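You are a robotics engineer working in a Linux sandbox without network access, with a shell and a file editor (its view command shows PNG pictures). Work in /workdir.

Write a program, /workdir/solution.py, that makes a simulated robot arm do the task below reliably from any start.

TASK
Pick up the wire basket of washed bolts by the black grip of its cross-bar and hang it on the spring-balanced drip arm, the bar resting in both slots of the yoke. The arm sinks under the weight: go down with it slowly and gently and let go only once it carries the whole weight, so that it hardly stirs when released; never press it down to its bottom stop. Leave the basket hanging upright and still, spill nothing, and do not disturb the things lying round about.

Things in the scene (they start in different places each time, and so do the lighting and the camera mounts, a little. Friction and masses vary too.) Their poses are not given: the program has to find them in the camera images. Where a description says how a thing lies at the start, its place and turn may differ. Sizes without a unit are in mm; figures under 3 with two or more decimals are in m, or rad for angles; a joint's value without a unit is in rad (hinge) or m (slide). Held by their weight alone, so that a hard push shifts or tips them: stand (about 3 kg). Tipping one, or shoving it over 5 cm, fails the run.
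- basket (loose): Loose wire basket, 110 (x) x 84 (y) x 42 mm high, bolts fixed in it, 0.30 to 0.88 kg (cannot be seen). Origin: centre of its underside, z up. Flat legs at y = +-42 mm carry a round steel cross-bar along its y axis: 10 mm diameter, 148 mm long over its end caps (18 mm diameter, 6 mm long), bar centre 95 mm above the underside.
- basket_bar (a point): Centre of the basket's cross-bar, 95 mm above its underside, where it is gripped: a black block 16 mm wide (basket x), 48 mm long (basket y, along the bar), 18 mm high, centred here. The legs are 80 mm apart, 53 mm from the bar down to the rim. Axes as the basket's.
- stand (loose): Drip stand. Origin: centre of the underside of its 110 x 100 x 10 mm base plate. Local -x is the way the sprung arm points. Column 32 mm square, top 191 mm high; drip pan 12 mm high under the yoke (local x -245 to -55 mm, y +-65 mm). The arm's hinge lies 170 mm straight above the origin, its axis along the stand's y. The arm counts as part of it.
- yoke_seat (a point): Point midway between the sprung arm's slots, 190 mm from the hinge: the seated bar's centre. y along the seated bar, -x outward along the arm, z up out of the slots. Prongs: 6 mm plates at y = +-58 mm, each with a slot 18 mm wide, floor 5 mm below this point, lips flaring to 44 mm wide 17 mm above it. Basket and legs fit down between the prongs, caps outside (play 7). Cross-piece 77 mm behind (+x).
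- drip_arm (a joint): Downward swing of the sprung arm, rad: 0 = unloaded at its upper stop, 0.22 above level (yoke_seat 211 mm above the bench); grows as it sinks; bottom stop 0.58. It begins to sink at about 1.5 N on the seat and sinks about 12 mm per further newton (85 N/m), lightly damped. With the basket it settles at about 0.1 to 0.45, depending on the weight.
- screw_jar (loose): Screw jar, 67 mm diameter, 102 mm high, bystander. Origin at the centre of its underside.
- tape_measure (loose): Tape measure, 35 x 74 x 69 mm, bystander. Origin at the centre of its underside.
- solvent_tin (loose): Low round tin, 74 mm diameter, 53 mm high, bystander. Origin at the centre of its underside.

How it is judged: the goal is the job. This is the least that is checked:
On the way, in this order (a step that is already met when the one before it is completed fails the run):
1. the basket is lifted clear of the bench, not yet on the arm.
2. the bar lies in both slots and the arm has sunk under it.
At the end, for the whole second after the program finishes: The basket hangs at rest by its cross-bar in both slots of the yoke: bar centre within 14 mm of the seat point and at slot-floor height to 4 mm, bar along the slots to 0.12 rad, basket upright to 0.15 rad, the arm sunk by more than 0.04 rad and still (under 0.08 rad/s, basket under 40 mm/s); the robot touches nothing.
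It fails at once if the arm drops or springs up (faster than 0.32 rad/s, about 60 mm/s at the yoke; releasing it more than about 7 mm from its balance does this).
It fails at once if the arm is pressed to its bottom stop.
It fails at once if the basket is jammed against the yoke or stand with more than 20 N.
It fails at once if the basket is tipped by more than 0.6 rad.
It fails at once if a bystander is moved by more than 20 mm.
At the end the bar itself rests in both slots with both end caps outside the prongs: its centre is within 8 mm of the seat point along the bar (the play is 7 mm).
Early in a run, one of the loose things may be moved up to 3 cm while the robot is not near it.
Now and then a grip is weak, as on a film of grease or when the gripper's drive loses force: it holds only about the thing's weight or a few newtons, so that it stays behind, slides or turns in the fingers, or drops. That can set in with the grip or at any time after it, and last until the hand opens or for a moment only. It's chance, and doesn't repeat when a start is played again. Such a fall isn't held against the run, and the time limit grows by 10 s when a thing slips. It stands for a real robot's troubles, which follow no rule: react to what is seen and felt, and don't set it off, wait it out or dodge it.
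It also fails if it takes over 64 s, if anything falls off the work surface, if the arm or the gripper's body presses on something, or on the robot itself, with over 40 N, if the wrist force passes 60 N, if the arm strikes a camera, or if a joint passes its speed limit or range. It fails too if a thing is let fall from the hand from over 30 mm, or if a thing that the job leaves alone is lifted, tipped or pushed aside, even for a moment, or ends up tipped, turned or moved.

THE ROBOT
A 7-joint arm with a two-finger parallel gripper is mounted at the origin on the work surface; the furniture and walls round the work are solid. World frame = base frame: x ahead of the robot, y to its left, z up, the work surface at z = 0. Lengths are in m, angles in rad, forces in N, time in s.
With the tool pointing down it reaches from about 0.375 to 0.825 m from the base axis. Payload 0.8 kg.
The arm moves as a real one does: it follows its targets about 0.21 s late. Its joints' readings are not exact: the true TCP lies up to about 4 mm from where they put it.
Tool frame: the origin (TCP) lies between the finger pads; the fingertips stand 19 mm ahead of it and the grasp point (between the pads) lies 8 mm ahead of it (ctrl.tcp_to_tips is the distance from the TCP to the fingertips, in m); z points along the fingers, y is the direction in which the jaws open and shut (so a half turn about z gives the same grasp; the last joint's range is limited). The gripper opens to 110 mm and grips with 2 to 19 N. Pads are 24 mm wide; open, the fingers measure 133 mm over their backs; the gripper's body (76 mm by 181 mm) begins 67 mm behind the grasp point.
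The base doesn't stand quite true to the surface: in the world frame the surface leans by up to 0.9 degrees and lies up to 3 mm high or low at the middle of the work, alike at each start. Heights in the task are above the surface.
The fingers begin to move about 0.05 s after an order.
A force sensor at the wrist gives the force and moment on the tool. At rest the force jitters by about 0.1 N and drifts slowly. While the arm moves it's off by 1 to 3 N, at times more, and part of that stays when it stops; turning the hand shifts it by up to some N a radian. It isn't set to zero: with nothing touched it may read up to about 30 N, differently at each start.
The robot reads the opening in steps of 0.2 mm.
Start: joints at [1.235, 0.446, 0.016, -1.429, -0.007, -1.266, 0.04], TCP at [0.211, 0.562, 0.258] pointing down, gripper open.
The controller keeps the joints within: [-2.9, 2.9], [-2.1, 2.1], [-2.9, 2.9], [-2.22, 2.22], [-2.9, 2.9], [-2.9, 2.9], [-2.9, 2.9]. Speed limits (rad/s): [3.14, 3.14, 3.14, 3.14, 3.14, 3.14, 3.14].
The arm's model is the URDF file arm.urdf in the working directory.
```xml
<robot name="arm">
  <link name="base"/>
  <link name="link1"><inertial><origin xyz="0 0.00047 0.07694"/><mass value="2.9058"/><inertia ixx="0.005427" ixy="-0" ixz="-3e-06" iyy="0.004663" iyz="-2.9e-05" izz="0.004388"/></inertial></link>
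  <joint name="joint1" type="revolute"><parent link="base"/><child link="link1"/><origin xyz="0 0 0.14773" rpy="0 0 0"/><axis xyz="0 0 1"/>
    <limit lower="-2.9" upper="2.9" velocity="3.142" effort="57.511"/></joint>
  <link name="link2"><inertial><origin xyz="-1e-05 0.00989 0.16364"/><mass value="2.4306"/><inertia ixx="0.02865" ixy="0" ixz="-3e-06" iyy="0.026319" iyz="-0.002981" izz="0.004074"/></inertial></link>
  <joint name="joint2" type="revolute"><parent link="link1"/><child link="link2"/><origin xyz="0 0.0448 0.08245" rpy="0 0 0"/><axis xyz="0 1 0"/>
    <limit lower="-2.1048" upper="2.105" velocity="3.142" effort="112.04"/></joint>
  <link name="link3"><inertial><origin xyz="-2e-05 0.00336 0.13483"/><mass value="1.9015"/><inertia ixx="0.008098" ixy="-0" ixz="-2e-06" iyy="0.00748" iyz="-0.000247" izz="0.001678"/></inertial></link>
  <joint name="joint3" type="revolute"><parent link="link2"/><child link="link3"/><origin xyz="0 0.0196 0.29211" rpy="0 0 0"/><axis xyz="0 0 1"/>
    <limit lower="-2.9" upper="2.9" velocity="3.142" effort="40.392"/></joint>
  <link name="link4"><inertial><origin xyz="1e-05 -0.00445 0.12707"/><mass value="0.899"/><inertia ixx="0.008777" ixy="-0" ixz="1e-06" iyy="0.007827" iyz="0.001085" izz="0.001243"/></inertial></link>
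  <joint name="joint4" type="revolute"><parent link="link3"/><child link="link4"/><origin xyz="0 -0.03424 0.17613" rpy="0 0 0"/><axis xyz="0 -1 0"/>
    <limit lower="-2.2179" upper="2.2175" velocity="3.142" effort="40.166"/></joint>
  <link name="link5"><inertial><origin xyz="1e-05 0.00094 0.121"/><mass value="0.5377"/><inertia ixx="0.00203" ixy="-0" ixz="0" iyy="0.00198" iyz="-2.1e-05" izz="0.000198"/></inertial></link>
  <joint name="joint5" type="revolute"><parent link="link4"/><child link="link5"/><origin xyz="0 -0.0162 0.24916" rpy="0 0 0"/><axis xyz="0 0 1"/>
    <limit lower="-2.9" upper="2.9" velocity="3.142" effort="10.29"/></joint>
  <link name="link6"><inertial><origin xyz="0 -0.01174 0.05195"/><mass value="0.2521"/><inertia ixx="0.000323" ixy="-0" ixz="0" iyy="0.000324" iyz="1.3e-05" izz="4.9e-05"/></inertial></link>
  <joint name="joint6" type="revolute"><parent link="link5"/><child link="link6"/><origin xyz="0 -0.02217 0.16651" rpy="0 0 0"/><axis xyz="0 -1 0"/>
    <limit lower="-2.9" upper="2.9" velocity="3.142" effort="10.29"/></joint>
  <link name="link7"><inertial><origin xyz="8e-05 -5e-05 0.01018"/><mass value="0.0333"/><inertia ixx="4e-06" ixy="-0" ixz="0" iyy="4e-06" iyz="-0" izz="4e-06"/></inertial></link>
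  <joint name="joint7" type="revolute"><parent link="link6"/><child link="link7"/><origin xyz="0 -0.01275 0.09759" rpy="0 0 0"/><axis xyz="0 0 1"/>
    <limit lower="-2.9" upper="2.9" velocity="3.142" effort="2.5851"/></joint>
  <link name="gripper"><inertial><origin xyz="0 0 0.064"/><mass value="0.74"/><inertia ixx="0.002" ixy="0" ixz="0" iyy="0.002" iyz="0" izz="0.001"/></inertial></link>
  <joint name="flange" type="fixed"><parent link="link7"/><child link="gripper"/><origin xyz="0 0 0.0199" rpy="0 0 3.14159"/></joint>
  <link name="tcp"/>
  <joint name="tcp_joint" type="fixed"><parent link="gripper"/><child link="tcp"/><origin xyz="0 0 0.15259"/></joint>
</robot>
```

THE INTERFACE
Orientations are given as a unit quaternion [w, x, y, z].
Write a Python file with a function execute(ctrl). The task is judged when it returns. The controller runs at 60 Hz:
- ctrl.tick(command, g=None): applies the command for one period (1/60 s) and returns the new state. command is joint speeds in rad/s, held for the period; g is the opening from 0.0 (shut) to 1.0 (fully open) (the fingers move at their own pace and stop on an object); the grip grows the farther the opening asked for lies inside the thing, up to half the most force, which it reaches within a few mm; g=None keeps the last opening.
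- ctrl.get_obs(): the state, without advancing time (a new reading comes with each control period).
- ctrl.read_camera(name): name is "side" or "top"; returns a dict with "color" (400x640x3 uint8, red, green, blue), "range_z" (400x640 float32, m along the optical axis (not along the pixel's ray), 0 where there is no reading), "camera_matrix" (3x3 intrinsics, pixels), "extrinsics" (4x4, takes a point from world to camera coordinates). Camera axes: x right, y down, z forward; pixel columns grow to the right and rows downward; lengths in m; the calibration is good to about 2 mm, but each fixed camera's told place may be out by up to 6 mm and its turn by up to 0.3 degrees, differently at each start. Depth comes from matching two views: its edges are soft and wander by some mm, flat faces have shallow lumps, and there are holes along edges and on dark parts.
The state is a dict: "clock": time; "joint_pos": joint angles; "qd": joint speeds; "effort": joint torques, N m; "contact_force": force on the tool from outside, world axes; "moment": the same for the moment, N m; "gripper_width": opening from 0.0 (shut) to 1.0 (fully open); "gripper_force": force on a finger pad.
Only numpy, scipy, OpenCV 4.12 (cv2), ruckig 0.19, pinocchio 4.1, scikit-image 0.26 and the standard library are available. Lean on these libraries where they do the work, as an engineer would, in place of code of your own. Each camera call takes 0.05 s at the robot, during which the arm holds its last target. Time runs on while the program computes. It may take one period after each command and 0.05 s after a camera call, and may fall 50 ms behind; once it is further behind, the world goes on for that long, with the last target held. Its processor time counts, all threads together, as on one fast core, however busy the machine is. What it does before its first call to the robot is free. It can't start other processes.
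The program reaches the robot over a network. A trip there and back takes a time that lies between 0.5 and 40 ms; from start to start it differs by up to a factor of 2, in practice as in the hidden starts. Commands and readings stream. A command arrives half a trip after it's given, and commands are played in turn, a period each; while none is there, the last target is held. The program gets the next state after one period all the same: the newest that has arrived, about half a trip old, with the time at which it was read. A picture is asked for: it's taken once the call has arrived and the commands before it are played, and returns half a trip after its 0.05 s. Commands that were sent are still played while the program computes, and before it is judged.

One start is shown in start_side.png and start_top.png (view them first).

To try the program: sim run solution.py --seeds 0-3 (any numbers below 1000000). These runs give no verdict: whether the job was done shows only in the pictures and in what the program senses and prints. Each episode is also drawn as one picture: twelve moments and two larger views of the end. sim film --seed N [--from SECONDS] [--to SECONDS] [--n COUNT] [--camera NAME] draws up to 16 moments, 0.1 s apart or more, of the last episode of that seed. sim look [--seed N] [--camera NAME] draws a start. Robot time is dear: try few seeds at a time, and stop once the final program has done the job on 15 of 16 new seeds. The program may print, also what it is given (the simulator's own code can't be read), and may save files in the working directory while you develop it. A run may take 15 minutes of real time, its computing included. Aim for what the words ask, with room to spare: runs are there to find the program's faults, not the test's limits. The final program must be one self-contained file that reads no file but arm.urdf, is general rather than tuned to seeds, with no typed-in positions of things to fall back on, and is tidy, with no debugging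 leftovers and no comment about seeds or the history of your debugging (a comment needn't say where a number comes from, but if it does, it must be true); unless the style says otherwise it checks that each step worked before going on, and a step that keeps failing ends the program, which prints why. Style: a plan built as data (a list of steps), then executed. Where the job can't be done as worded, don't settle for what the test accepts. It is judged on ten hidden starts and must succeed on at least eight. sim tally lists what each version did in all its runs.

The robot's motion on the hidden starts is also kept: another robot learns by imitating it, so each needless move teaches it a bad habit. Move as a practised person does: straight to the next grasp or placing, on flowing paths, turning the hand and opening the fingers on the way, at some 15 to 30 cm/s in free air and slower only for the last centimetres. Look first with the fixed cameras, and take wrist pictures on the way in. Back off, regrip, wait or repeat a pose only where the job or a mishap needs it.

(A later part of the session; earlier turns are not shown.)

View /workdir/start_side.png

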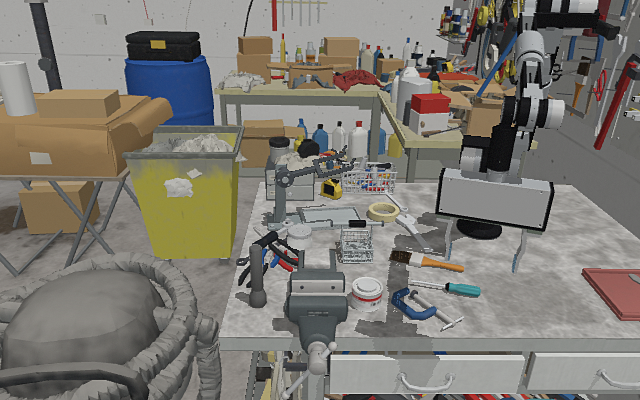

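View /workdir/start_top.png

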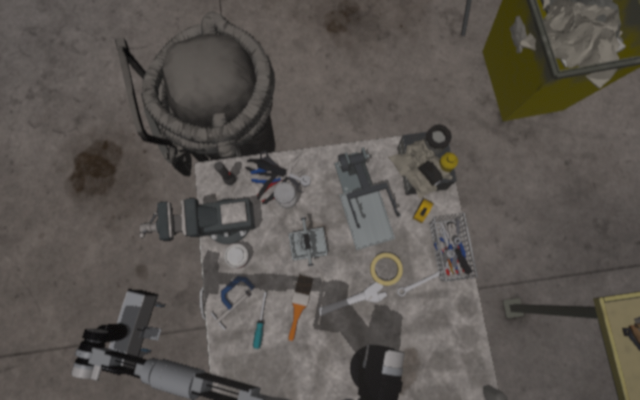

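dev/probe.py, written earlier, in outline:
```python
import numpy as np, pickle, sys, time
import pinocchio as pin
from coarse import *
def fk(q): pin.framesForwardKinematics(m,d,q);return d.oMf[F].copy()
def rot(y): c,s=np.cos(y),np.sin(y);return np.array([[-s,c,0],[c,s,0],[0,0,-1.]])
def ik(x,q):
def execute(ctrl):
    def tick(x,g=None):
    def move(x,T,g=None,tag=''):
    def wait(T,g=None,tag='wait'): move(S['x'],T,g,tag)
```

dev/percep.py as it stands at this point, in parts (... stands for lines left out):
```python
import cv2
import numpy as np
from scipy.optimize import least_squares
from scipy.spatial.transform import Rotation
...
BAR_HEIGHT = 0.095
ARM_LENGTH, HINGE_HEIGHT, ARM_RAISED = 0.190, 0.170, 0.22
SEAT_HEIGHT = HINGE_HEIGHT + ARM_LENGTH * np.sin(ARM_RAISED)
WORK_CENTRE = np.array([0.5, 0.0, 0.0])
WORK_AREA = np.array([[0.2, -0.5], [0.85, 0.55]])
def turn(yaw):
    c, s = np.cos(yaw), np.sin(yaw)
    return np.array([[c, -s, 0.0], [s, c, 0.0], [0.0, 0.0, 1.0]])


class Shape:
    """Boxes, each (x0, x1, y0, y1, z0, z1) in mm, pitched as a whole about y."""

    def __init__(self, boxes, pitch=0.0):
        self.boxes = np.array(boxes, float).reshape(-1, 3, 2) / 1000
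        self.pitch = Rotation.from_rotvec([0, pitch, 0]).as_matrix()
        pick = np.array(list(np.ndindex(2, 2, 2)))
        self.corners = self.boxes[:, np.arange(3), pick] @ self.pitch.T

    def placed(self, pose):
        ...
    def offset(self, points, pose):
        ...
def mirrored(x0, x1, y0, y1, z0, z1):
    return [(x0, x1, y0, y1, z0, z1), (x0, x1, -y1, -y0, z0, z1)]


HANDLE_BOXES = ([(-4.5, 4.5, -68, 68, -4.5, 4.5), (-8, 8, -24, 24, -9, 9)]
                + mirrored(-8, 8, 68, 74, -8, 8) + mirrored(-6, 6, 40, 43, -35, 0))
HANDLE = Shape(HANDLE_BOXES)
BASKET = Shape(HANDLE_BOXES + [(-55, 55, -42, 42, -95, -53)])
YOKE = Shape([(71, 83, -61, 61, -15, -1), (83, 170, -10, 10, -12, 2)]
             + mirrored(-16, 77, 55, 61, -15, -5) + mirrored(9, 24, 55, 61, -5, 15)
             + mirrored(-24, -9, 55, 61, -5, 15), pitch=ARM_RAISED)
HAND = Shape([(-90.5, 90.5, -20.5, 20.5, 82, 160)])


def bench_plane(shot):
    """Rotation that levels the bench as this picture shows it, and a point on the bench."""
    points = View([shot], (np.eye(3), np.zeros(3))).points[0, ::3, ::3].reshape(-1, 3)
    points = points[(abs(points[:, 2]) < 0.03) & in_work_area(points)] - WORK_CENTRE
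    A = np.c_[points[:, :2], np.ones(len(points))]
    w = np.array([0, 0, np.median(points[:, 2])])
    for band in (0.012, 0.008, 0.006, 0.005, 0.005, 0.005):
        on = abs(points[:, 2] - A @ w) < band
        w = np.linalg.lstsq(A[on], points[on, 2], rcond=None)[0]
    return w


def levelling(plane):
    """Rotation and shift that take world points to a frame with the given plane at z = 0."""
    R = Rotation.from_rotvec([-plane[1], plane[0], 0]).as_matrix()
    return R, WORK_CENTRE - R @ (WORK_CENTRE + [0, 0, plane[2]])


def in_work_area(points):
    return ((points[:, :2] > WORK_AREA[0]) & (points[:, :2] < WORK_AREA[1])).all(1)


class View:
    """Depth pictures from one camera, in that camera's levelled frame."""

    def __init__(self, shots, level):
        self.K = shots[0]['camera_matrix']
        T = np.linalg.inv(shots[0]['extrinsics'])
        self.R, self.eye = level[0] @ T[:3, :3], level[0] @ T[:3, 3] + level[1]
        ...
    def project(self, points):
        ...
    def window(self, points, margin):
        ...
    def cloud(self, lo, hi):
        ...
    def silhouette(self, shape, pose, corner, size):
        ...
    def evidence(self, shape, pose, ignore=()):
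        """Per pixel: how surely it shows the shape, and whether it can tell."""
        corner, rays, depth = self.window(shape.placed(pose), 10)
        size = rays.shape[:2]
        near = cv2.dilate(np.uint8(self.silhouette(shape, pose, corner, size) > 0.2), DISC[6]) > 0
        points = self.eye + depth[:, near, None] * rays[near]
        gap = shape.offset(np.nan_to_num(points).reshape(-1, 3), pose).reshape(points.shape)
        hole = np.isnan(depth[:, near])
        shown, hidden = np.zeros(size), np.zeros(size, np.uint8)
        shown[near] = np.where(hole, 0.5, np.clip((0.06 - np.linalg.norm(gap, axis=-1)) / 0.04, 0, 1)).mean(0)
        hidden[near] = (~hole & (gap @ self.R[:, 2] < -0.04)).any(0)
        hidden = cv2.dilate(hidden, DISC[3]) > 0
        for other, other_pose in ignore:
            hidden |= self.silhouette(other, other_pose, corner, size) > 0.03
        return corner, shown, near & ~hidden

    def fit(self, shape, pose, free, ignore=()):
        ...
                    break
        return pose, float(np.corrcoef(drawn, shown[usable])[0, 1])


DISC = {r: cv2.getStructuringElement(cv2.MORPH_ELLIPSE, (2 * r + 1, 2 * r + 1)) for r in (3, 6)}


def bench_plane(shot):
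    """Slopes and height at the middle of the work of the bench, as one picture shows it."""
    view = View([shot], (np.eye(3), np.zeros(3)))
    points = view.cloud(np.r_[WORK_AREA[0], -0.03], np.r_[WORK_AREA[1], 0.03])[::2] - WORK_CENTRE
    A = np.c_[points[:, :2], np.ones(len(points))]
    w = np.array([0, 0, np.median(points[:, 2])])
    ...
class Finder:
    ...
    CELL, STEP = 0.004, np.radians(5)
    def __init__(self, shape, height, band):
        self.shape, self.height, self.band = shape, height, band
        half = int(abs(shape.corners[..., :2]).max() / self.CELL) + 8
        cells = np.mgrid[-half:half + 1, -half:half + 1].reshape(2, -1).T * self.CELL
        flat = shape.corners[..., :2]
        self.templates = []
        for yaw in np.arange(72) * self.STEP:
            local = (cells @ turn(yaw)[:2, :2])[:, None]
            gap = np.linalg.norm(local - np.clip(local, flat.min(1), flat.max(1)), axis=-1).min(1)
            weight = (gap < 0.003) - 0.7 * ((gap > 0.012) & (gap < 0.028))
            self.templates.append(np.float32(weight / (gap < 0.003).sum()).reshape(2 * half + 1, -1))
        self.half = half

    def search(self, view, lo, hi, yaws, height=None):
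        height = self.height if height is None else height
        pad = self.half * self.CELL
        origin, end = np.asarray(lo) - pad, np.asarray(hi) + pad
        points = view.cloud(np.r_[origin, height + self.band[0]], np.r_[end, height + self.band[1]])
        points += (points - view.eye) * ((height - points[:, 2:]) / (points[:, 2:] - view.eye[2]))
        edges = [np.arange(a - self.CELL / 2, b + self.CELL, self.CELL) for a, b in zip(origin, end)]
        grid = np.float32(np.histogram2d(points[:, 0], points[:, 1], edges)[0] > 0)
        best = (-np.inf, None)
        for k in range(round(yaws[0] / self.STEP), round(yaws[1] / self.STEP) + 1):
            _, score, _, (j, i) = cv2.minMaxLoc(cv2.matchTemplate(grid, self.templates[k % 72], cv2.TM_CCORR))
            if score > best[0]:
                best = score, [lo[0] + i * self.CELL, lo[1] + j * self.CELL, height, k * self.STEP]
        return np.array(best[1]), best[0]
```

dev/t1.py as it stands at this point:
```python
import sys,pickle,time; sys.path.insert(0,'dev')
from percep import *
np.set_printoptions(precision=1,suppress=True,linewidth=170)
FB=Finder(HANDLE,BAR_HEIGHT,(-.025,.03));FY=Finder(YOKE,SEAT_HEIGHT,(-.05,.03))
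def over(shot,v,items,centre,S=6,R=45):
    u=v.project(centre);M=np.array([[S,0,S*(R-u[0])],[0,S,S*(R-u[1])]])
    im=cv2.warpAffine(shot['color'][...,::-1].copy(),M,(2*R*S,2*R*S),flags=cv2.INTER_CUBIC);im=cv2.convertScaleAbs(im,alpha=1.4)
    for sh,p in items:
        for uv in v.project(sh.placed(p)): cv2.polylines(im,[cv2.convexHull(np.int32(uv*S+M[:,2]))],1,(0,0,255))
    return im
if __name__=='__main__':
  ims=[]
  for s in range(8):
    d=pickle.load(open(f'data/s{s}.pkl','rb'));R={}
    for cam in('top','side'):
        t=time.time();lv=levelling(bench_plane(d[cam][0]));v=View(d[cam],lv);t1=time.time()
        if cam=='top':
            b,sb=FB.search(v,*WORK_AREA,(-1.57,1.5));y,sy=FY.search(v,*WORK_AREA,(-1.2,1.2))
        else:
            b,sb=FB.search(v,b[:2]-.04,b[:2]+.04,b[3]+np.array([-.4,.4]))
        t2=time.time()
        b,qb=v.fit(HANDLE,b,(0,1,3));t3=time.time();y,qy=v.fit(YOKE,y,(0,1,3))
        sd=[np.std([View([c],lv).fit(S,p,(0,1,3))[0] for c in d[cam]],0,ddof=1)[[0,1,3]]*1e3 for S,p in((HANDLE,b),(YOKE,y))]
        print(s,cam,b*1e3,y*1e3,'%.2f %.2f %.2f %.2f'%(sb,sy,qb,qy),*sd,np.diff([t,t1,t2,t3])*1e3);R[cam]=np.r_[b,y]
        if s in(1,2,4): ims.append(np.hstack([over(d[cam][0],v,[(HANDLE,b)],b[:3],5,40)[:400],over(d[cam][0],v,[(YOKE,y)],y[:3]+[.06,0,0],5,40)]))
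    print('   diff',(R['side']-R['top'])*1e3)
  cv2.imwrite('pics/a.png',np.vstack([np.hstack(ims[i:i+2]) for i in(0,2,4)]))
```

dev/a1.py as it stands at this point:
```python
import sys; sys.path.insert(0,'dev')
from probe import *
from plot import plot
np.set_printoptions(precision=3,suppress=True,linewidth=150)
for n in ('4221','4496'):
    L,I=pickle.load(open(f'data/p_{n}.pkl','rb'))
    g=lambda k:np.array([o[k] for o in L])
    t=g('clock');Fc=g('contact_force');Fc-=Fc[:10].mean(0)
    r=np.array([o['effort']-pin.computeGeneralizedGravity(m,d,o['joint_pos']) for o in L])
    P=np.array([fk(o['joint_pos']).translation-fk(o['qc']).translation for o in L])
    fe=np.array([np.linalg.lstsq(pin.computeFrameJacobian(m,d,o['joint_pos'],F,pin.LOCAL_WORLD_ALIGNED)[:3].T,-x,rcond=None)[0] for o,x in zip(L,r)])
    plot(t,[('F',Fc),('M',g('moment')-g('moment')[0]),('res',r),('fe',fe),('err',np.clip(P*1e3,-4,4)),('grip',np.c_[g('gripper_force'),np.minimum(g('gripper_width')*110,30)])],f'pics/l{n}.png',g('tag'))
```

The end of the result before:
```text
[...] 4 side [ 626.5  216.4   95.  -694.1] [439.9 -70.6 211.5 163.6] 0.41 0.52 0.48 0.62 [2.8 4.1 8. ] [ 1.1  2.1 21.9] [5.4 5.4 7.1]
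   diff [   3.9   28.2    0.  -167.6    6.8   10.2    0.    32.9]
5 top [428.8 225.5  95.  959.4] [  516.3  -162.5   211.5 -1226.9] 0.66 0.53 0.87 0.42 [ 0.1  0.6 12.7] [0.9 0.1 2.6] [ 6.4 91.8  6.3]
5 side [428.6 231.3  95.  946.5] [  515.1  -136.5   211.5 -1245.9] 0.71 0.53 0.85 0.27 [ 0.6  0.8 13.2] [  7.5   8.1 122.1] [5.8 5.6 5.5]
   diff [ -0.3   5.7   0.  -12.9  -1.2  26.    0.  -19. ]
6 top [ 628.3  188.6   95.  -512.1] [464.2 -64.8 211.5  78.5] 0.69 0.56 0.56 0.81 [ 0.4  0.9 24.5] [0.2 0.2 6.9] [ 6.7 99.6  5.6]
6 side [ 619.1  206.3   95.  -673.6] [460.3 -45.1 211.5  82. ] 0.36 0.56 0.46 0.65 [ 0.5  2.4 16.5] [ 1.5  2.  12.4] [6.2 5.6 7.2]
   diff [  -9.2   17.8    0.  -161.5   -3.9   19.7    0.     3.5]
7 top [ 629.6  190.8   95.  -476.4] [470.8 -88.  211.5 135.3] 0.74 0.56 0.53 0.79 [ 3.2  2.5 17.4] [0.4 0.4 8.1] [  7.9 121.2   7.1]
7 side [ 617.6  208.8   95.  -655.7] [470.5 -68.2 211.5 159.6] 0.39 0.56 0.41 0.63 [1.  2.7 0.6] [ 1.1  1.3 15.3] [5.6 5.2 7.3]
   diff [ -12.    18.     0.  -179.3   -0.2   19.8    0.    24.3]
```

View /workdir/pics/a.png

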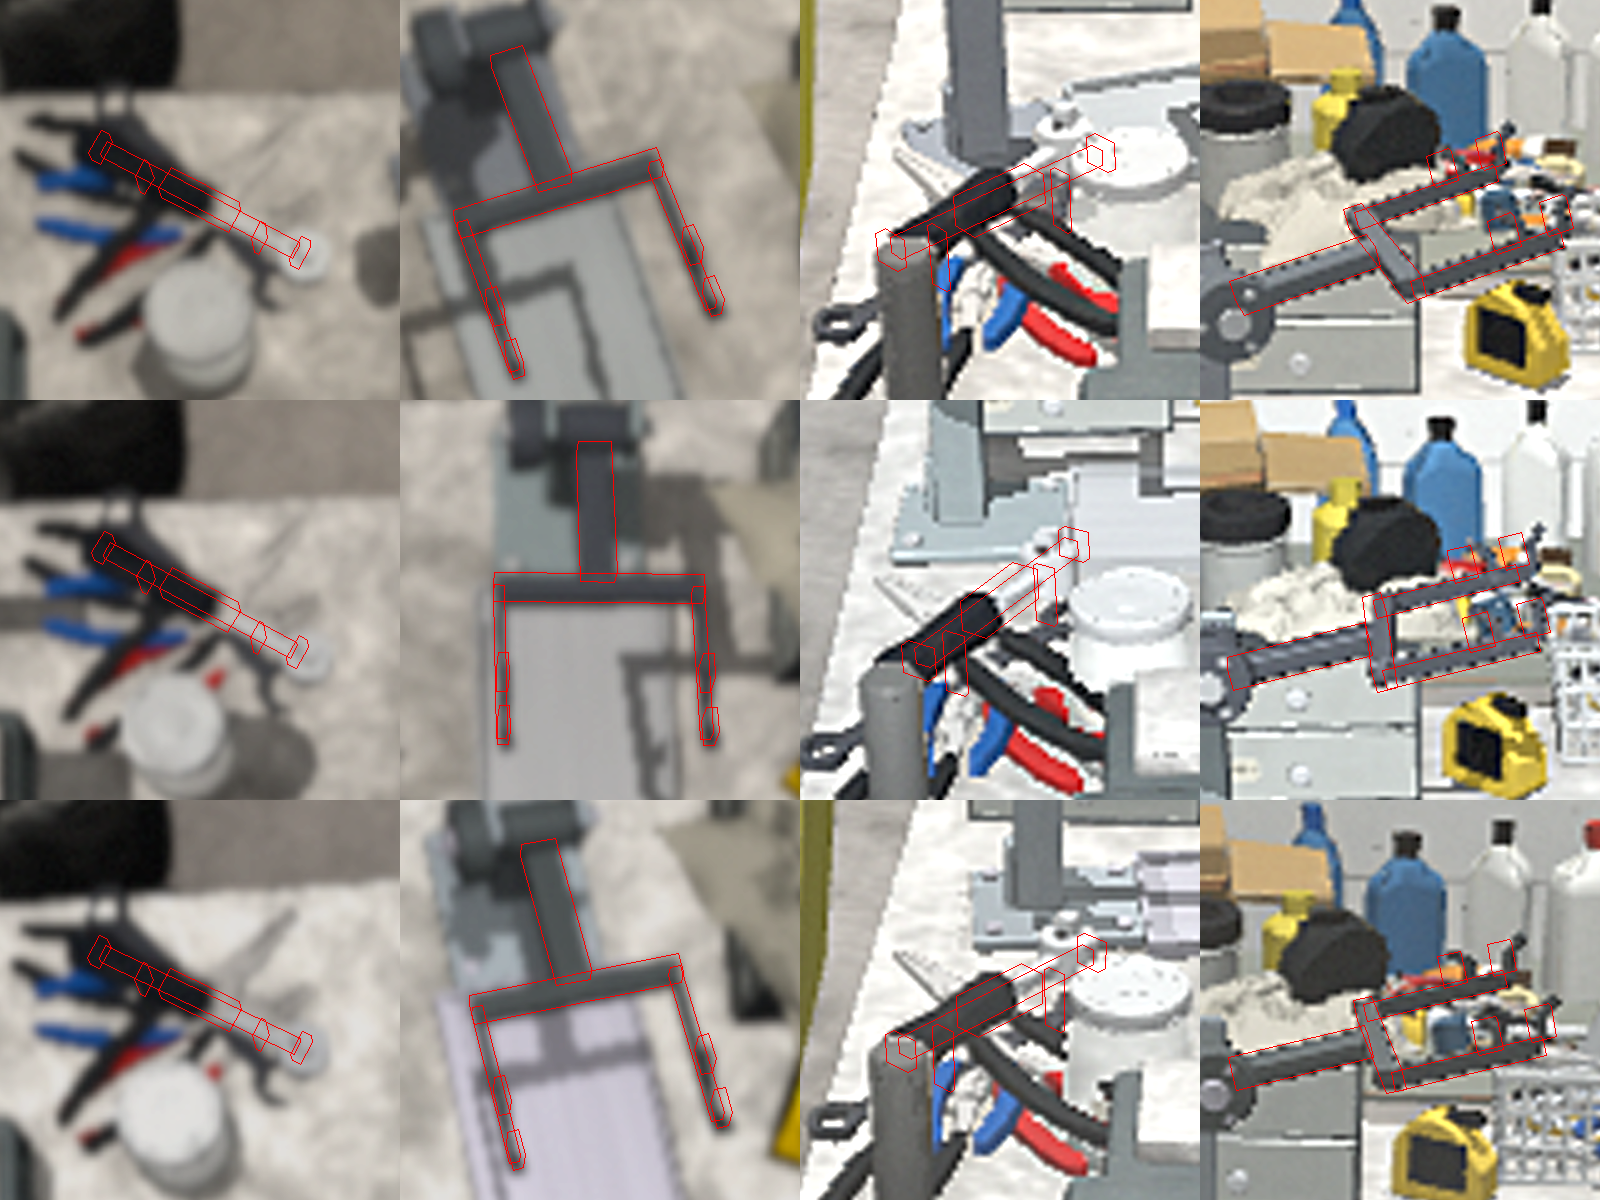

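```bash
cd /workdir; python3 - <<'E'
s=open('dev/percep.py').read()
a=s.index('def bench_plane(shot):');b=s.index('def levelling')
s=s[:a]+s[b:]
a=s.index('def in_work_area');b=s.index('class View')
s=s[:a]+s[b:]
s=s.replace("- 0.7 * ((gap > 0.012) & (gap < 0.028))","- 1.0 * ((gap > 0.010) & (gap < 0.028))")
a=s.index('    def search(')
s=s[:a]+'''    def find(self, view, lo, hi, yaws, tries=1, ignore=()):
        """Best pose with x, y between lo and hi and yaw in a range, and how well it matches."""
        pad = self.half * self.CELL
        origin, end = np.asarray(lo) - pad, np.asarray(hi) + pad
        points = view.cloud(np.r_[origin, self.height + self.band[0]], np.r_[end, self.height + self.band[1]])
        points += (points - view.eye) * ((self.height - points[:, 2:]) / (points[:, 2:] - view.eye[2]))
        edges = [np.arange(a - self.CELL / 2, b + self.CELL, self.CELL) for a, b in zip(origin, end)]
        grid = np.float32(np.histogram2d(points[:, 0], points[:, 1], edges)[0] > 0)
        turns = np.arange(round(yaws[0] / self.STEP), round(yaws[1] / self.STEP) + 1)
        scores = np.array([cv2.matchTemplate(grid, self.templates[k % 72], cv2.TM_CCORR) for k in turns])
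        fits = []
        for _ in range(tries):
            k, i, j = np.unravel_index(scores.argmax(), scores.shape)
            guess = [lo[0] + i * self.CELL, lo[1] + j * self.CELL, self.height, turns[k] * self.STEP]
            fits.append(view.fit(self.shape, guess, (0, 1, 3), ignore))
            scores[:, max(i - 6, 0):i + 7, max(j - 6, 0):j + 7] = -np.inf
        return max(fits, key=lambda fit: fit[1])
'''
open('dev/percep.py','w').write(s)
s=open('dev/t1.py').read()
s=s.replace("search(v,*WORK_AREA,(-1.57,1.5))","find(v,*WORK_AREA,(-1.57,1.5),4)").replace("search(v,*WORK_AREA,(-1.2,1.2))","find(v,*WORK_AREA,(-1.2,1.2),4)").replace("search","find")
s=s.replace("R[cam]=","""
        if cam=='top':
            P=v.cloud(y[:3]-[.1,.1,.06],y[:3]+[.25,.1,.05]);P=(P-y[:3])@turn(y[3])@YOKE.pitch*1e3
            print('   z cross',np.median(P[(abs(P[:,0]-77)<3)&(abs(P[:,1])<50),2]),'arm',np.median(P[(abs(P[:,0]-115)<25)&(abs(P[:,1])<4),2]))
        R[cam]=""").replace(");\n",")\n")
open('dev/t1.py','w').write(s)
E
OMP_NUM_THREADS=1 python3 dev/t1.py
```

```text
0 top [448.8 160.5  95.  761.5] [445.3 -88.5 211.5 -49.7] 0.89 0.81 0.89 0.81 [0.1 0.4 8.8] [0.2 0.2 1.5] [ 10.7 182.4   4.4]
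   z cross -7.914863655482017 arm -5.013115301734441
0 side [442.5 162.8  95.  734.2] [440.7 -76.3 211.5  -4.3] 0.80 0.81 0.80 0.65 [ 0.3  0.8 15.7] [1.3 1.8 8.5] [ 5.2 10.   3.5]
   diff [ -6.3   2.3   0.  -27.2  -4.6  12.2   0.   45.4]
1 top [  408.4   154.7    95.  -1228.3] [467.  -33.9 211.5 290.2] 0.87 0.82 0.87 0.82 [0.6 0.4 9.2] [0.4 0.4 5.2] [  6.2 158.8   3.2]
   z cross -8.251969233738244 arm -5.57686767701414
1 side [  410.1   145.1    95.  -1244.7] [470.  -29.5 211.5 296.8] 0.87 0.82 0.87 0.65 [ 0.5  0.7 15.9] [1.1 0.6 4. ] [4.9 9.2 3.6]
   diff [  1.8  -9.6   0.  -16.4   3.    4.3   0.    6.6]
2 top [ 421.7  127.5   95.  1381.7] [473.3 -56.7 211.5 -33.7] 0.89 0.81 0.88 0.81 [ 0.4  0.2 19.9] [0.9 0.7 3.3] [  5.7 151.5   3.1]
   z cross -7.873207353549576 arm -7.477033913895819
2 side [ 424.3  131.9   95.  1387.7] [480.6 -38.1 211.5  55.2] 0.85 0.81 0.85 0.64 [ 0.4  0.9 21.7] [ 0.9  1.1 14.8] [ 5.3 10.3  5.7]
   diff [ 2.6  4.4  0.   6.1  7.3 18.6  0.  88.8]
3 top [399.2 220.   95.  188.2] [455.7 -76.6 211.5 156.2] 0.90 0.80 0.90 0.80 [0.3 0.4 5.3] [0.5 0.4 1.9] [  6.3 149.2   3. ]
   z cross -8.362394730231909 arm -6.704984294210855
3 side [399.  234.6  95.  161.5] [456.  -58.5 211.5 208.9] 0.77 0.80 0.77 0.62 [0.6 0.2 6.1] [ 0.7  2.9 20.7] [4.8 8.8 3. ]
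   diff [ -0.2  14.6   0.  -26.7   0.3  18.1   0.   52.7]
4 top [ 426.6  175.3   95.  -334. ] [433.1 -80.9 211.5 130.9] 0.89 0.81 0.89 0.81 [0.2 0.5 5.9] [0.3 0.3 2.2] [  6.1 159.7   3.7]
   z cross -7.079949644643296 arm -2.5987848366192714
4 side [ 433.4  181.4   95.  -316. ] [439.9 -70.6 211.5 162.8] 0.78 0.81 0.78 0.62 [0.4 1.9 6.6] [ 1.   2.1 22.2] [ 5.3 10.2  2.9]
   diff [ 6.8  6.1  0.  17.9  6.8 10.3  0.  31.9]
5 top [428.9 225.5  95.  959.4] [455.1 -58.6 211.5 249.3] 0.87 0.79 0.87 0.79 [ 0.2  0.6 12.9] [0.7 0.5 3.7] [  5.9 149.9   3.2]
   z cross -5.887157497519317 arm -4.826808821015962
5 side [428.6 231.3  95.  947.2] [454.2 -40.6 211.5 288.7] 0.85 0.79 0.85 0.66 [ 0.6  0.8 13.9] [ 0.6  2.7 19.6] [ 5.  10.3  3.9]
   diff [ -0.3   5.8   0.  -12.2  -0.9  18.    0.   39.5]
6 top [ 409.8  225.9   95.  -916.1] [464.2 -64.8 211.5  78.1] 0.87 0.81 0.87 0.81 [ 0.5  0.6 11. ] [0.2 0.3 6.7] [  7.2 183.    3.2]
   z cross -7.799000771778853 arm -5.065233431769686
6 side [ 411.6  235.2   95.  -919.5] [460.4 -45.  211.5  80.5] 0.83 0.81 0.83 0.65 [ 0.2  0.5 10.3] [ 1.5  1.9 12.8] [ 5.3 10.5  3.7]
   diff [ 1.8  9.2  0.  -3.4 -3.9 19.8  0.   2.3]
7 top [401.1 234.3  95.  -13.4] [470.8 -88.  211.5 135.2] 0.91 0.79 0.91 0.80 [0.4 1.1 4.4] [0.4 0.4 8. ] [  7.  161.4   4.4]
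   z cross -6.426452222406071 arm -5.0437515572201805
7 side [401.4 253.1  95.   -4.8] [470.5 -68.3 211.5 159.3] 0.82 0.79 0.82 0.63 [ 0.3  1.5 12.3] [ 1.   1.2 13.7] [5.3 9.4 4.9]
   diff [ 0.2 18.8  0.   8.6 -0.3 19.7  0.  24.1]
```

```bash
cd /workdir; python3 - <<'E'
s=open('dev/percep.py').read()
a=s.index('YOKE = ');b=s.index('HAND =')
s=s[:a]+'''YOKE = Shape([(71, 83, -61, 61, -19, -5), (83, 170, -10, 10, -19, -5)]
             + mirrored(-14, 77, 55, 61, -19, -5) + mirrored(9, 14, 55, 61, -5, 5) + mirrored(14, 24, 55, 61, 5, 15)
             + mirrored(-14, -9, 55, 61, -5, 5) + mirrored(-24, -14, 55, 61, 5, 15), pitch=ARM_RAISED)
'''+s[b:]
open('dev/percep.py','w').write(s)
E
sed -i 's/in(1,2,4)/in(3,6,7)/; s/b\[:3\],5,40/b[:3],6,33/; s/\[.06,0,0\],5,40/[.04,0,0],6,33/' dev/t1.py; OMP_NUM_THREADS=1 python3 dev/t1.py | grep -v "z cross"
```

View /workdir/pics/a.png

```text
0 top [448.8 160.5  95.  761.5] [446.9 -88.9 211.5 -52.9] 0.89 0.81 0.89 0.81 [0.1 0.4 8.8] [0.1 0.2 2.2] [ 10.6 197.9   5.5]
0 side [442.5 162.8  95.  734.2] [439.9 -89.2 211.5 -32.3] 0.80 0.81 0.80 0.76 [ 0.3  0.8 15.7] [0.9 2.  7.8] [ 7.  12.5  4.4]
   diff [ -6.3   2.3   0.  -27.2  -7.   -0.3   0.   20.6]
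1 top [  408.4   154.7    95.  -1228.3] [468.5 -33.8 211.5 285.7] 0.87 0.82 0.87 0.82 [0.6 0.4 9.2] [0.4 0.4 5.5] [  8.2 196.5   4. ]
1 side [  410.1   145.1    95.  -1244.7] [469.3 -39.3 211.5 261.3] 0.87 0.82 0.87 0.77 [ 0.5  0.7 15.9] [ 0.9  1.  11.5] [ 6.1 11.8  4.6]
   diff [  1.8  -9.6   0.  -16.4   0.8  -5.5   0.  -24.3]
2 top [ 421.7  127.5   95.  1381.7] [475.1 -57.  211.5 -36.4] 0.89 0.80 0.88 0.79 [ 0.4  0.2 19.9] [1.  0.6 3.4] [  7.  191.3   4.1]
2 side [ 424.3  131.9   95.  1387.7] [480.4 -47.2 211.5  11.8] 0.85 0.80 0.85 0.76 [ 0.4  0.9 21.7] [0.4 1.2 6.8] [ 6.1 12.1  6.6]
   diff [ 2.6  4.4  0.   6.1  5.3  9.7  0.  48.2]
3 top [399.2 220.   95.  188.2] [457.2 -76.8 211.5 151.7] 0.90 0.81 0.90 0.81 [0.3 0.4 5.3] [0.5 0.4 2.4] [  7.7 203.    4.2]
3 side [399.  234.6  95.  161.5] [454.6 -68.9 211.5 171.4] 0.77 0.81 0.77 0.75 [0.6 0.2 6.1] [ 0.7  2.4 16.2] [ 7.3 11.5  3.6]
   diff [ -0.2  14.6   0.  -26.7  -2.6   7.8   0.   19.7]
4 top [ 426.6  175.3   95.  -334. ] [434.5 -81.  211.5 125.6] 0.89 0.81 0.89 0.81 [0.2 0.5 5.9] [0.3 0.3 1.4] [  7.8 195.2   4.3]
4 side [ 433.4  181.4   95.  -316. ] [439.5 -81.  211.5 121.4] 0.78 0.81 0.78 0.74 [0.4 1.9 6.6] [ 0.9  0.9 13.4] [ 5.7 11.8  3.4]
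   diff [ 6.8  6.1  0.  17.9  4.9  0.   0.  -4.3]
5 top [428.9 225.5  95.  959.4] [456.7 -58.6 211.5 245.5] 0.87 0.79 0.87 0.79 [ 0.2  0.6 12.9] [0.7 0.5 4.6] [  6.7 182.6   3.9]
5 side [428.6 231.3  95.  947.2] [453.2 -50.7 211.5 246.5] 0.85 0.79 0.85 0.76 [ 0.6  0.8 13.9] [ 1.2  2.6 23.7] [ 5.8 11.7  4.5]
   diff [ -0.3   5.8   0.  -12.2  -3.5   7.9   0.    1. ]
6 top [ 409.8  225.9   95.  -916.1] [466.  -64.8 211.5  74.1] 0.87 0.81 0.87 0.81 [ 0.5  0.6 11. ] [0.2 0.3 7.6] [  6.7 183.5   3.4]
6 side [ 411.6  235.2   95.  -919.5] [460.5 -55.  211.5  38.6] 0.83 0.81 0.83 0.78 [ 0.2  0.5 10.3] [1.2 1.9 9.4] [ 5.8 12.4  4.4]
   diff [  1.8   9.2   0.   -3.4  -5.4   9.9   0.  -35.5]
7 top [401.1 234.3  95.  -13.4] [472.4 -88.  211.5 127.7] 0.91 0.80 0.91 0.80 [0.4 1.1 4.4] [0.4 0.5 8.2] [  7.4 197.1   5.3]
7 side [401.4 253.1  95.   -4.8] [470.  -78.  211.5 115.3] 0.82 0.80 0.82 0.76 [ 0.3  1.5 12.3] [ 1.7  1.4 33.1] [ 6.4 11.1  5.5]
   diff [  0.2  18.8   0.    8.6  -2.4  10.    0.  -12.4]
```

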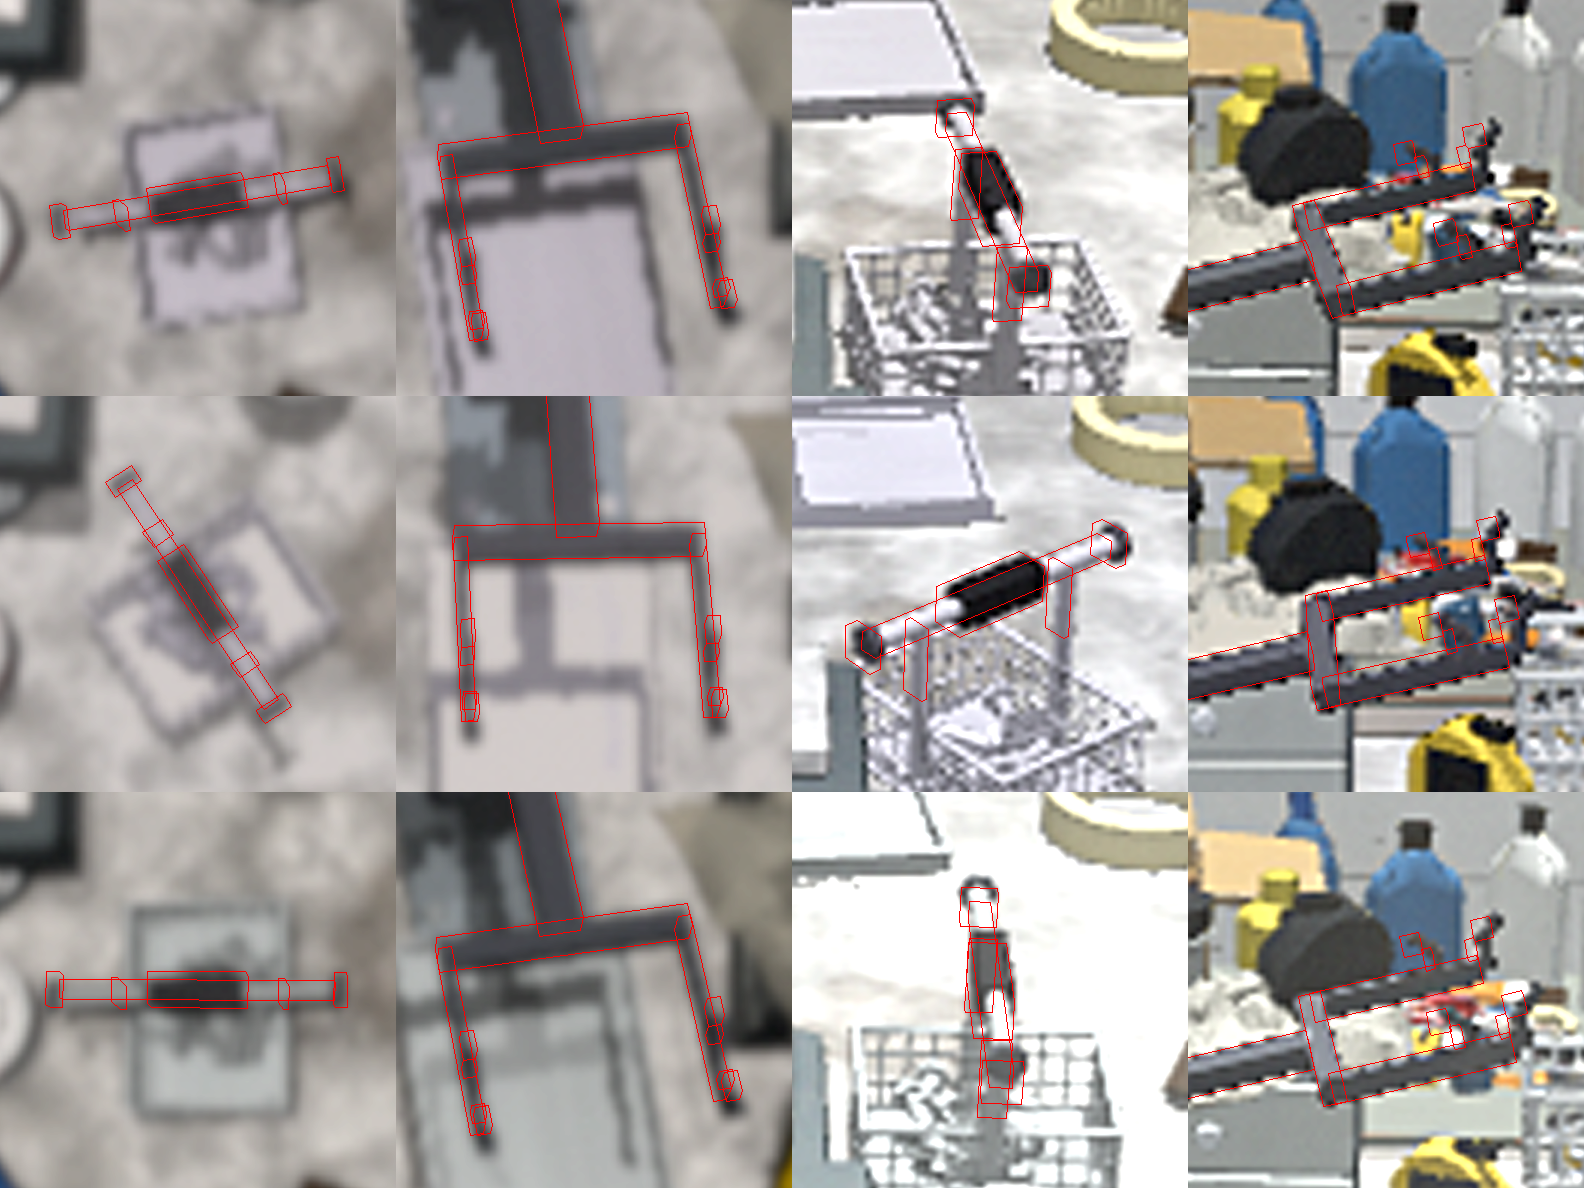

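```bash
cd /workdir; python3 - <<'E'
s=open('dev/percep.py').read()
s=s.replace("(71, 83, -61, 61, -19, -5), (83, 170,","(77, 89, -61, 61, -19, -5), (89, 170,")
s=s.replace("pitch=0.0):\n","pitch=0.0, cut=-np.inf):\n        self.cut = cut\n")
s=s.replace("HANDLE = Shape(HANDLE_BOXES)","HANDLE = Shape(HANDLE_BOXES, cut=-0.035)")
s=s.replace("""        shown[near] = np.where(hole, 0.5, np.clip((0.06 - np.linalg.norm(gap, axis=-1)) / 0.04, 0, 1)).mean(0)
""","""        share = np.minimum((0.06 - np.linalg.norm(gap, axis=-1)) / 0.04,
                           0.5 + (points[..., 2] - pose[2] - shape.cut) / 0.02)
        shown[near] = np.where(hole, 0.5, np.clip(share, 0, 1)).mean(0)
""")
s+='''

def find_hand(view, pose):
    """Where a view shows the hand whose joint readings put it at pose."""
    box = HAND.boxes[0]
    corners = HAND.placed(pose)[0]
    points = view.cloud(corners.min(0) - 0.02, corners.max(0) + 0.02)
    local = (points - pose[:3]) @ turn(pose[3])
    local = local[::max(len(local) // 2500, 1)]

    def distance(shift, local):
        q = abs(local - shift - box.mean(1)) - np.ptp(box, axis=1) / 2
        return np.linalg.norm(np.maximum(q, 0), axis=1) + np.minimum(q.max(1), 0)

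    shift = np.zeros(3)
    for scale in (0.005, 0.002):
        x, y, z = (local - shift).T
        use = (z > 0.09) & (abs(x) > 0.025)
        shift = least_squares(distance, shift, args=(local[use],), loss='cauchy', f_scale=scale, x_scale=0.01,
                              ftol=1e-4, diff_step=None).x
    return pose[:3] + turn(pose[3]) @ shift
'''
open('dev/percep.py','w').write(s)
E
OMP_NUM_THREADS=1 python3 dev/t1.py | grep -v "z cross"
cat > dev/t2.py <<'E'
import sys,pickle,time; sys.path.insert(0,'dev')
from t1 import *
from probe import fk
def hp(q,lv):
    T=fk(q);return np.r_[lv[0]@(T.translation+.008*T.rotation[:,2])+lv[1],np.arctan2(T.rotation[1,1],T.rotation[0,1])]
ims=[]
for n in('4221','4496'):
    L,I=pickle.load(open(f'data/p_{n}.pkl','rb'))
    pl={c:bench_plane(I['start'][c][0]) for c in('top','side')};rl=levelling((pl['top']+pl['side'])/2)
    for k in('start','hover','at','lift','front','over'):
        p=hp(I[k]['obs']['joint_pos'],rl);out=[]
        for cam in('side','top'):
            lv=levelling(pl[cam]);t=time.time()
            out+=[(find_hand(View([c],lv),p)-p[:3])*1e3 for c in I[k][cam][:2]]
            if cam=='side':
                v=View(I[k][cam],lv);h=np.r_[find_hand(v,p),p[3]]
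                if k in('hover','front'):ims.append(over(I[k][cam][0],v,[(HAND,h)],h[:3]+[0,0,.1],5,45))
        print(n,k,*out,time.time()-t)
        if k=='hover':
            b=np.r_[I['b'][:2],0,I['b'][2]];b,q=FB.find(v,b[:2]-.04,b[:2]+.04,b[3]+np.array([-.4,.4]));print('   bar rel hand',(b[:3]-h[:3])@turn(p[3])*1e3,(b[3]-p[3])*1e3,q)
        if k=='front':
            v=View(I[k]['top'],lv);y=np.r_[I['y'][:2],0,I['y'][2]];y,qy=FY.find(v,y[:2]-.04,y[:2]+.04,y[3]+np.array([-.3,.3]))
            y0=FY.find(View(I['start']['top'],lv),y[:2]-.04,y[:2]+.04,y[3]+np.array([-.3,.3]))[0]
            h=np.r_[find_hand(v,p),p[3]];b,q=v.fit(BASKET,h,(0,1),[(YOKE,y)]);b,q=v.fit(BASKET,b,(0,1),[(YOKE,y)]);print('   yoke',(y-y0)*1e3,qy,'held',(b[:3]-h[:3])@turn(p[3])*1e3,q)
            ims.append(over(I[k]['top'][0],v,[(HAND,h),(BASKET,b),(YOKE,y)],h[:3]+[0.05,0,0],4,56)[:450,:450]);ims[-1]=cv2.resize(ims[-1],(450,450))
            c,sh,us=v.evidence(BASKET,b,[(YOKE,y)]);e=np.dstack([sh*us+.3*~us,sh*us,v.silhouette(BASKET,b,c,sh.shape)*us]);ims.append(cv2.resize(np.uint8(e*255),(450,450),interpolation=0))
cv2.imwrite('pics/a.png',np.vstack([np.hstack(ims[:4]),np.hstack(ims[4:])]))
E
OMP_NUM_THREADS=1 python3 dev/t2.py
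```

View /workdir/pics/a.png

```text
0 top [449.5 160.4  95.  761.1] [441.7 -88.8 211.5 -53.1] 0.93 0.84 0.93 0.84 [ 0.4  0.3 14.1] [0.3 0.2 1.7] [  9.  190.3   3.5]
0 side [442.8 160.5  95.  737. ] [435.8 -92.5 211.5 -24.4] 0.91 0.84 0.91 0.79 [ 0.3  0.7 14.7] [0.9 1.5 2.7] [ 5.7 10.5  4.5]
   diff [ -6.6   0.2   0.  -24.1  -5.8  -3.7   0.   28.8]
1 top [  408.7   155.     95.  -1236.9] [463.5 -35.6 211.5 287.1] 0.96 0.85 0.96 0.85 [0.7 0.2 6.2] [0.3 0.4 4.8] [  6.7 183.4   3.8]
1 side [  410.    144.8    95.  -1247.7] [464.9 -44.3 211.5 267.4] 0.92 0.85 0.92 0.80 [ 0.3  0.9 14.9] [0.6 0.7 6.4] [ 5.2 10.1  3.8]
   diff [  1.3 -10.2   0.  -10.8   1.4  -8.7   0.  -19.7]
2 top [ 421.7  127.4   95.  1380.3] [469.7 -57.1 211.5 -35. ] 0.94 0.83 0.94 0.83 [ 0.2  0.3 21.1] [0.8 0.6 3.8] [  6.9 174.8   3.5]
2 side [ 424.2  131.6   95.  1401.4] [474.8 -50.1 211.5   2.6] 0.89 0.83 0.89 0.79 [ 0.4  0.8 18.6] [0.5 1.7 9.2] [ 5.6 11.7  6.9]
   diff [ 2.5  4.3  0.  21.2  5.1  6.9  0.  37.6]
3 top [399.4 220.7  95.  187.3] [452.1 -77.9 211.5 153.2] 0.93 0.83 0.93 0.84 [0.2 0.3 8.5] [0.4 0.4 1.2] [  6.5 176.6   3.6]
3 side [398.3 228.9  95.  173.5] [450.1 -73.3 211.5 174.2] 0.93 0.83 0.93 0.78 [0.5 1.4 5. ] [ 0.8  1.5 16. ] [ 5.6 10.3  3.5]
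   diff [ -1.    8.2   0.  -13.8  -2.    4.6   0.   21. ]
4 top [ 427.   175.4   95.  -333.8] [429.3 -82.  211.5 127.8] 0.94 0.84 0.94 0.84 [0.4 0.6 5.3] [0.3 0.3 1.5] [  6.7 181.8   3.6]
4 side [ 432.1  172.7   95.  -326.2] [435.3 -84.8 211.5 127.3] 0.94 0.84 0.94 0.76 [ 0.5  1.2 12.6] [ 0.7  1.1 14.6] [5.5 9.6 3.7]
   diff [ 5.1 -2.7  0.   7.6  6.  -2.8  0.  -0.4]
5 top [429.6 225.3  95.  953.4] [451.6 -60.2 211.5 246.5] 0.93 0.81 0.93 0.82 [0.2 0.4 3.9] [0.7 0.5 4.3] [  6.5 169.5   3.5]
5 side [428.9 229.6  95.  946.6] [448.6 -54.7 211.5 241.8] 0.92 0.81 0.92 0.78 [0.5 0.7 8.7] [ 0.8  2.9 19.9] [ 5.5 10.8  4.2]
   diff [-0.7  4.4  0.  -6.8 -3.   5.5  0.  -4.7]
6 top [ 410.7  226.1   95.  -918.1] [460.6 -65.5 211.5  74.9] 0.95 0.84 0.95 0.84 [ 0.4  0.2 13.5] [0.2 0.2 5.8] [  6.9 175.    3.6]
6 side [ 411.1  233.7   95.  -919.5] [455.4 -59.2 211.5  49.9] 0.90 0.84 0.90 0.78 [ 0.2  0.4 11.7] [0.7 1.6 8.2] [ 6.  11.6  4.2]
   diff [  0.4   7.6   0.   -1.4  -5.2   6.2   0.  -25. ]
7 top [401.4 234.7  95.  -12.3] [467.2 -89.4 211.5 133.3] 0.94 0.83 0.94 0.83 [0.3 0.9 3. ] [0.4 0.4 7.5] [  6.8 182.4   3.5]
7 side [400.1 240.6  95.   10.8] [465.  -83.3 211.5 127.5] 0.94 0.83 0.94 0.78 [0.4 0.1 3.8] [ 2.1  0.2 20.9] [ 6.2 10.1  3.2]
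   diff [-1.2  6.   0.  23.1 -2.2  6.   0.  -5.8]
4221 start [10.3  3.1  2.5] [9.3 3.5 2.7] [ 5.7 -2.2  1.4] [ 6.3 -1.8  1.1] 0.00990915298461914
4221 hover [10.1  4.2 -0.5] [10.1  3.8  0. ] [6.2 5.6 1.1] [6.6 4.9 0.8] 0.007943868637084961
   bar rel hand [  0.5  -9.4 -73.2] 35.80864242533232 0.8886106551143785
4221 at [8.9 3.1 1.3] [6.1 6.3 0.8] 0.00331878662109375
4221 lift [10.3  2.1  0.4] [6.7 4.9 0.9] 0.0039031505584716797
4221 front [ 4.9  3.3 -1.2] [ 2.7  3.6 -1.1] [7.8 0.5 0.6] [6.1 1.1 0.2] 0.008741378784179688
   yoke [ 9.2 26.1  0.  12.3] 0.8108798811420975 held [-3.3 -7.8  0. ] 0.9286594143223578
4221 over [2.7 3.2 0.4] [13.5  3.1 -0.2] [5.4 3.2 1.4] [3.2 3.7 1.1] 0.008804082870483398
4496 start [2.3 1.1 1. ] [1.4 1.4 1.3] [ 8.2 -1.2 -0.3] [ 8.1 -1.1 -0.2] 0.010700702667236328
4496 hover [ 0.8 -0.5 -0.5] [-0.  -0.9 -1.2] [ 7.9 -0.  -0.8] [ 8.1 -0.2 -0.9] 0.009064435958862305
   bar rel hand [ 12.5  12.  -75.5] -13.90353121407928 0.9013571889027849
4496 at [ 0.1 -0.4 -2.2] [ 7.  -0.8 -0.5] 0.004090785980224609
4496 lift [-0.3 -0.7 -0.2] [ 6.6 -1.8 -0.6] 0.00325775146484375
4496 front [-5.9  0.1 -4.3] [-6.6  0.6 -3.3] [ 8.2  0.2 -1.3] [ 3.6  0.2 -1.3] 0.009175300598144531
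   yoke [ 0.5 -1.1  0.   9.5] 0.8252357688483112 held [-3.9  8.7  0. ] 0.9746892905298389
4496 over [ 2.1 -0.9 -4.5] [-3.4  0.1 -5.7] [ 7.1  1.7 -0.5] [ 4.8  2.  -0.5] 0.008094549179077148
```

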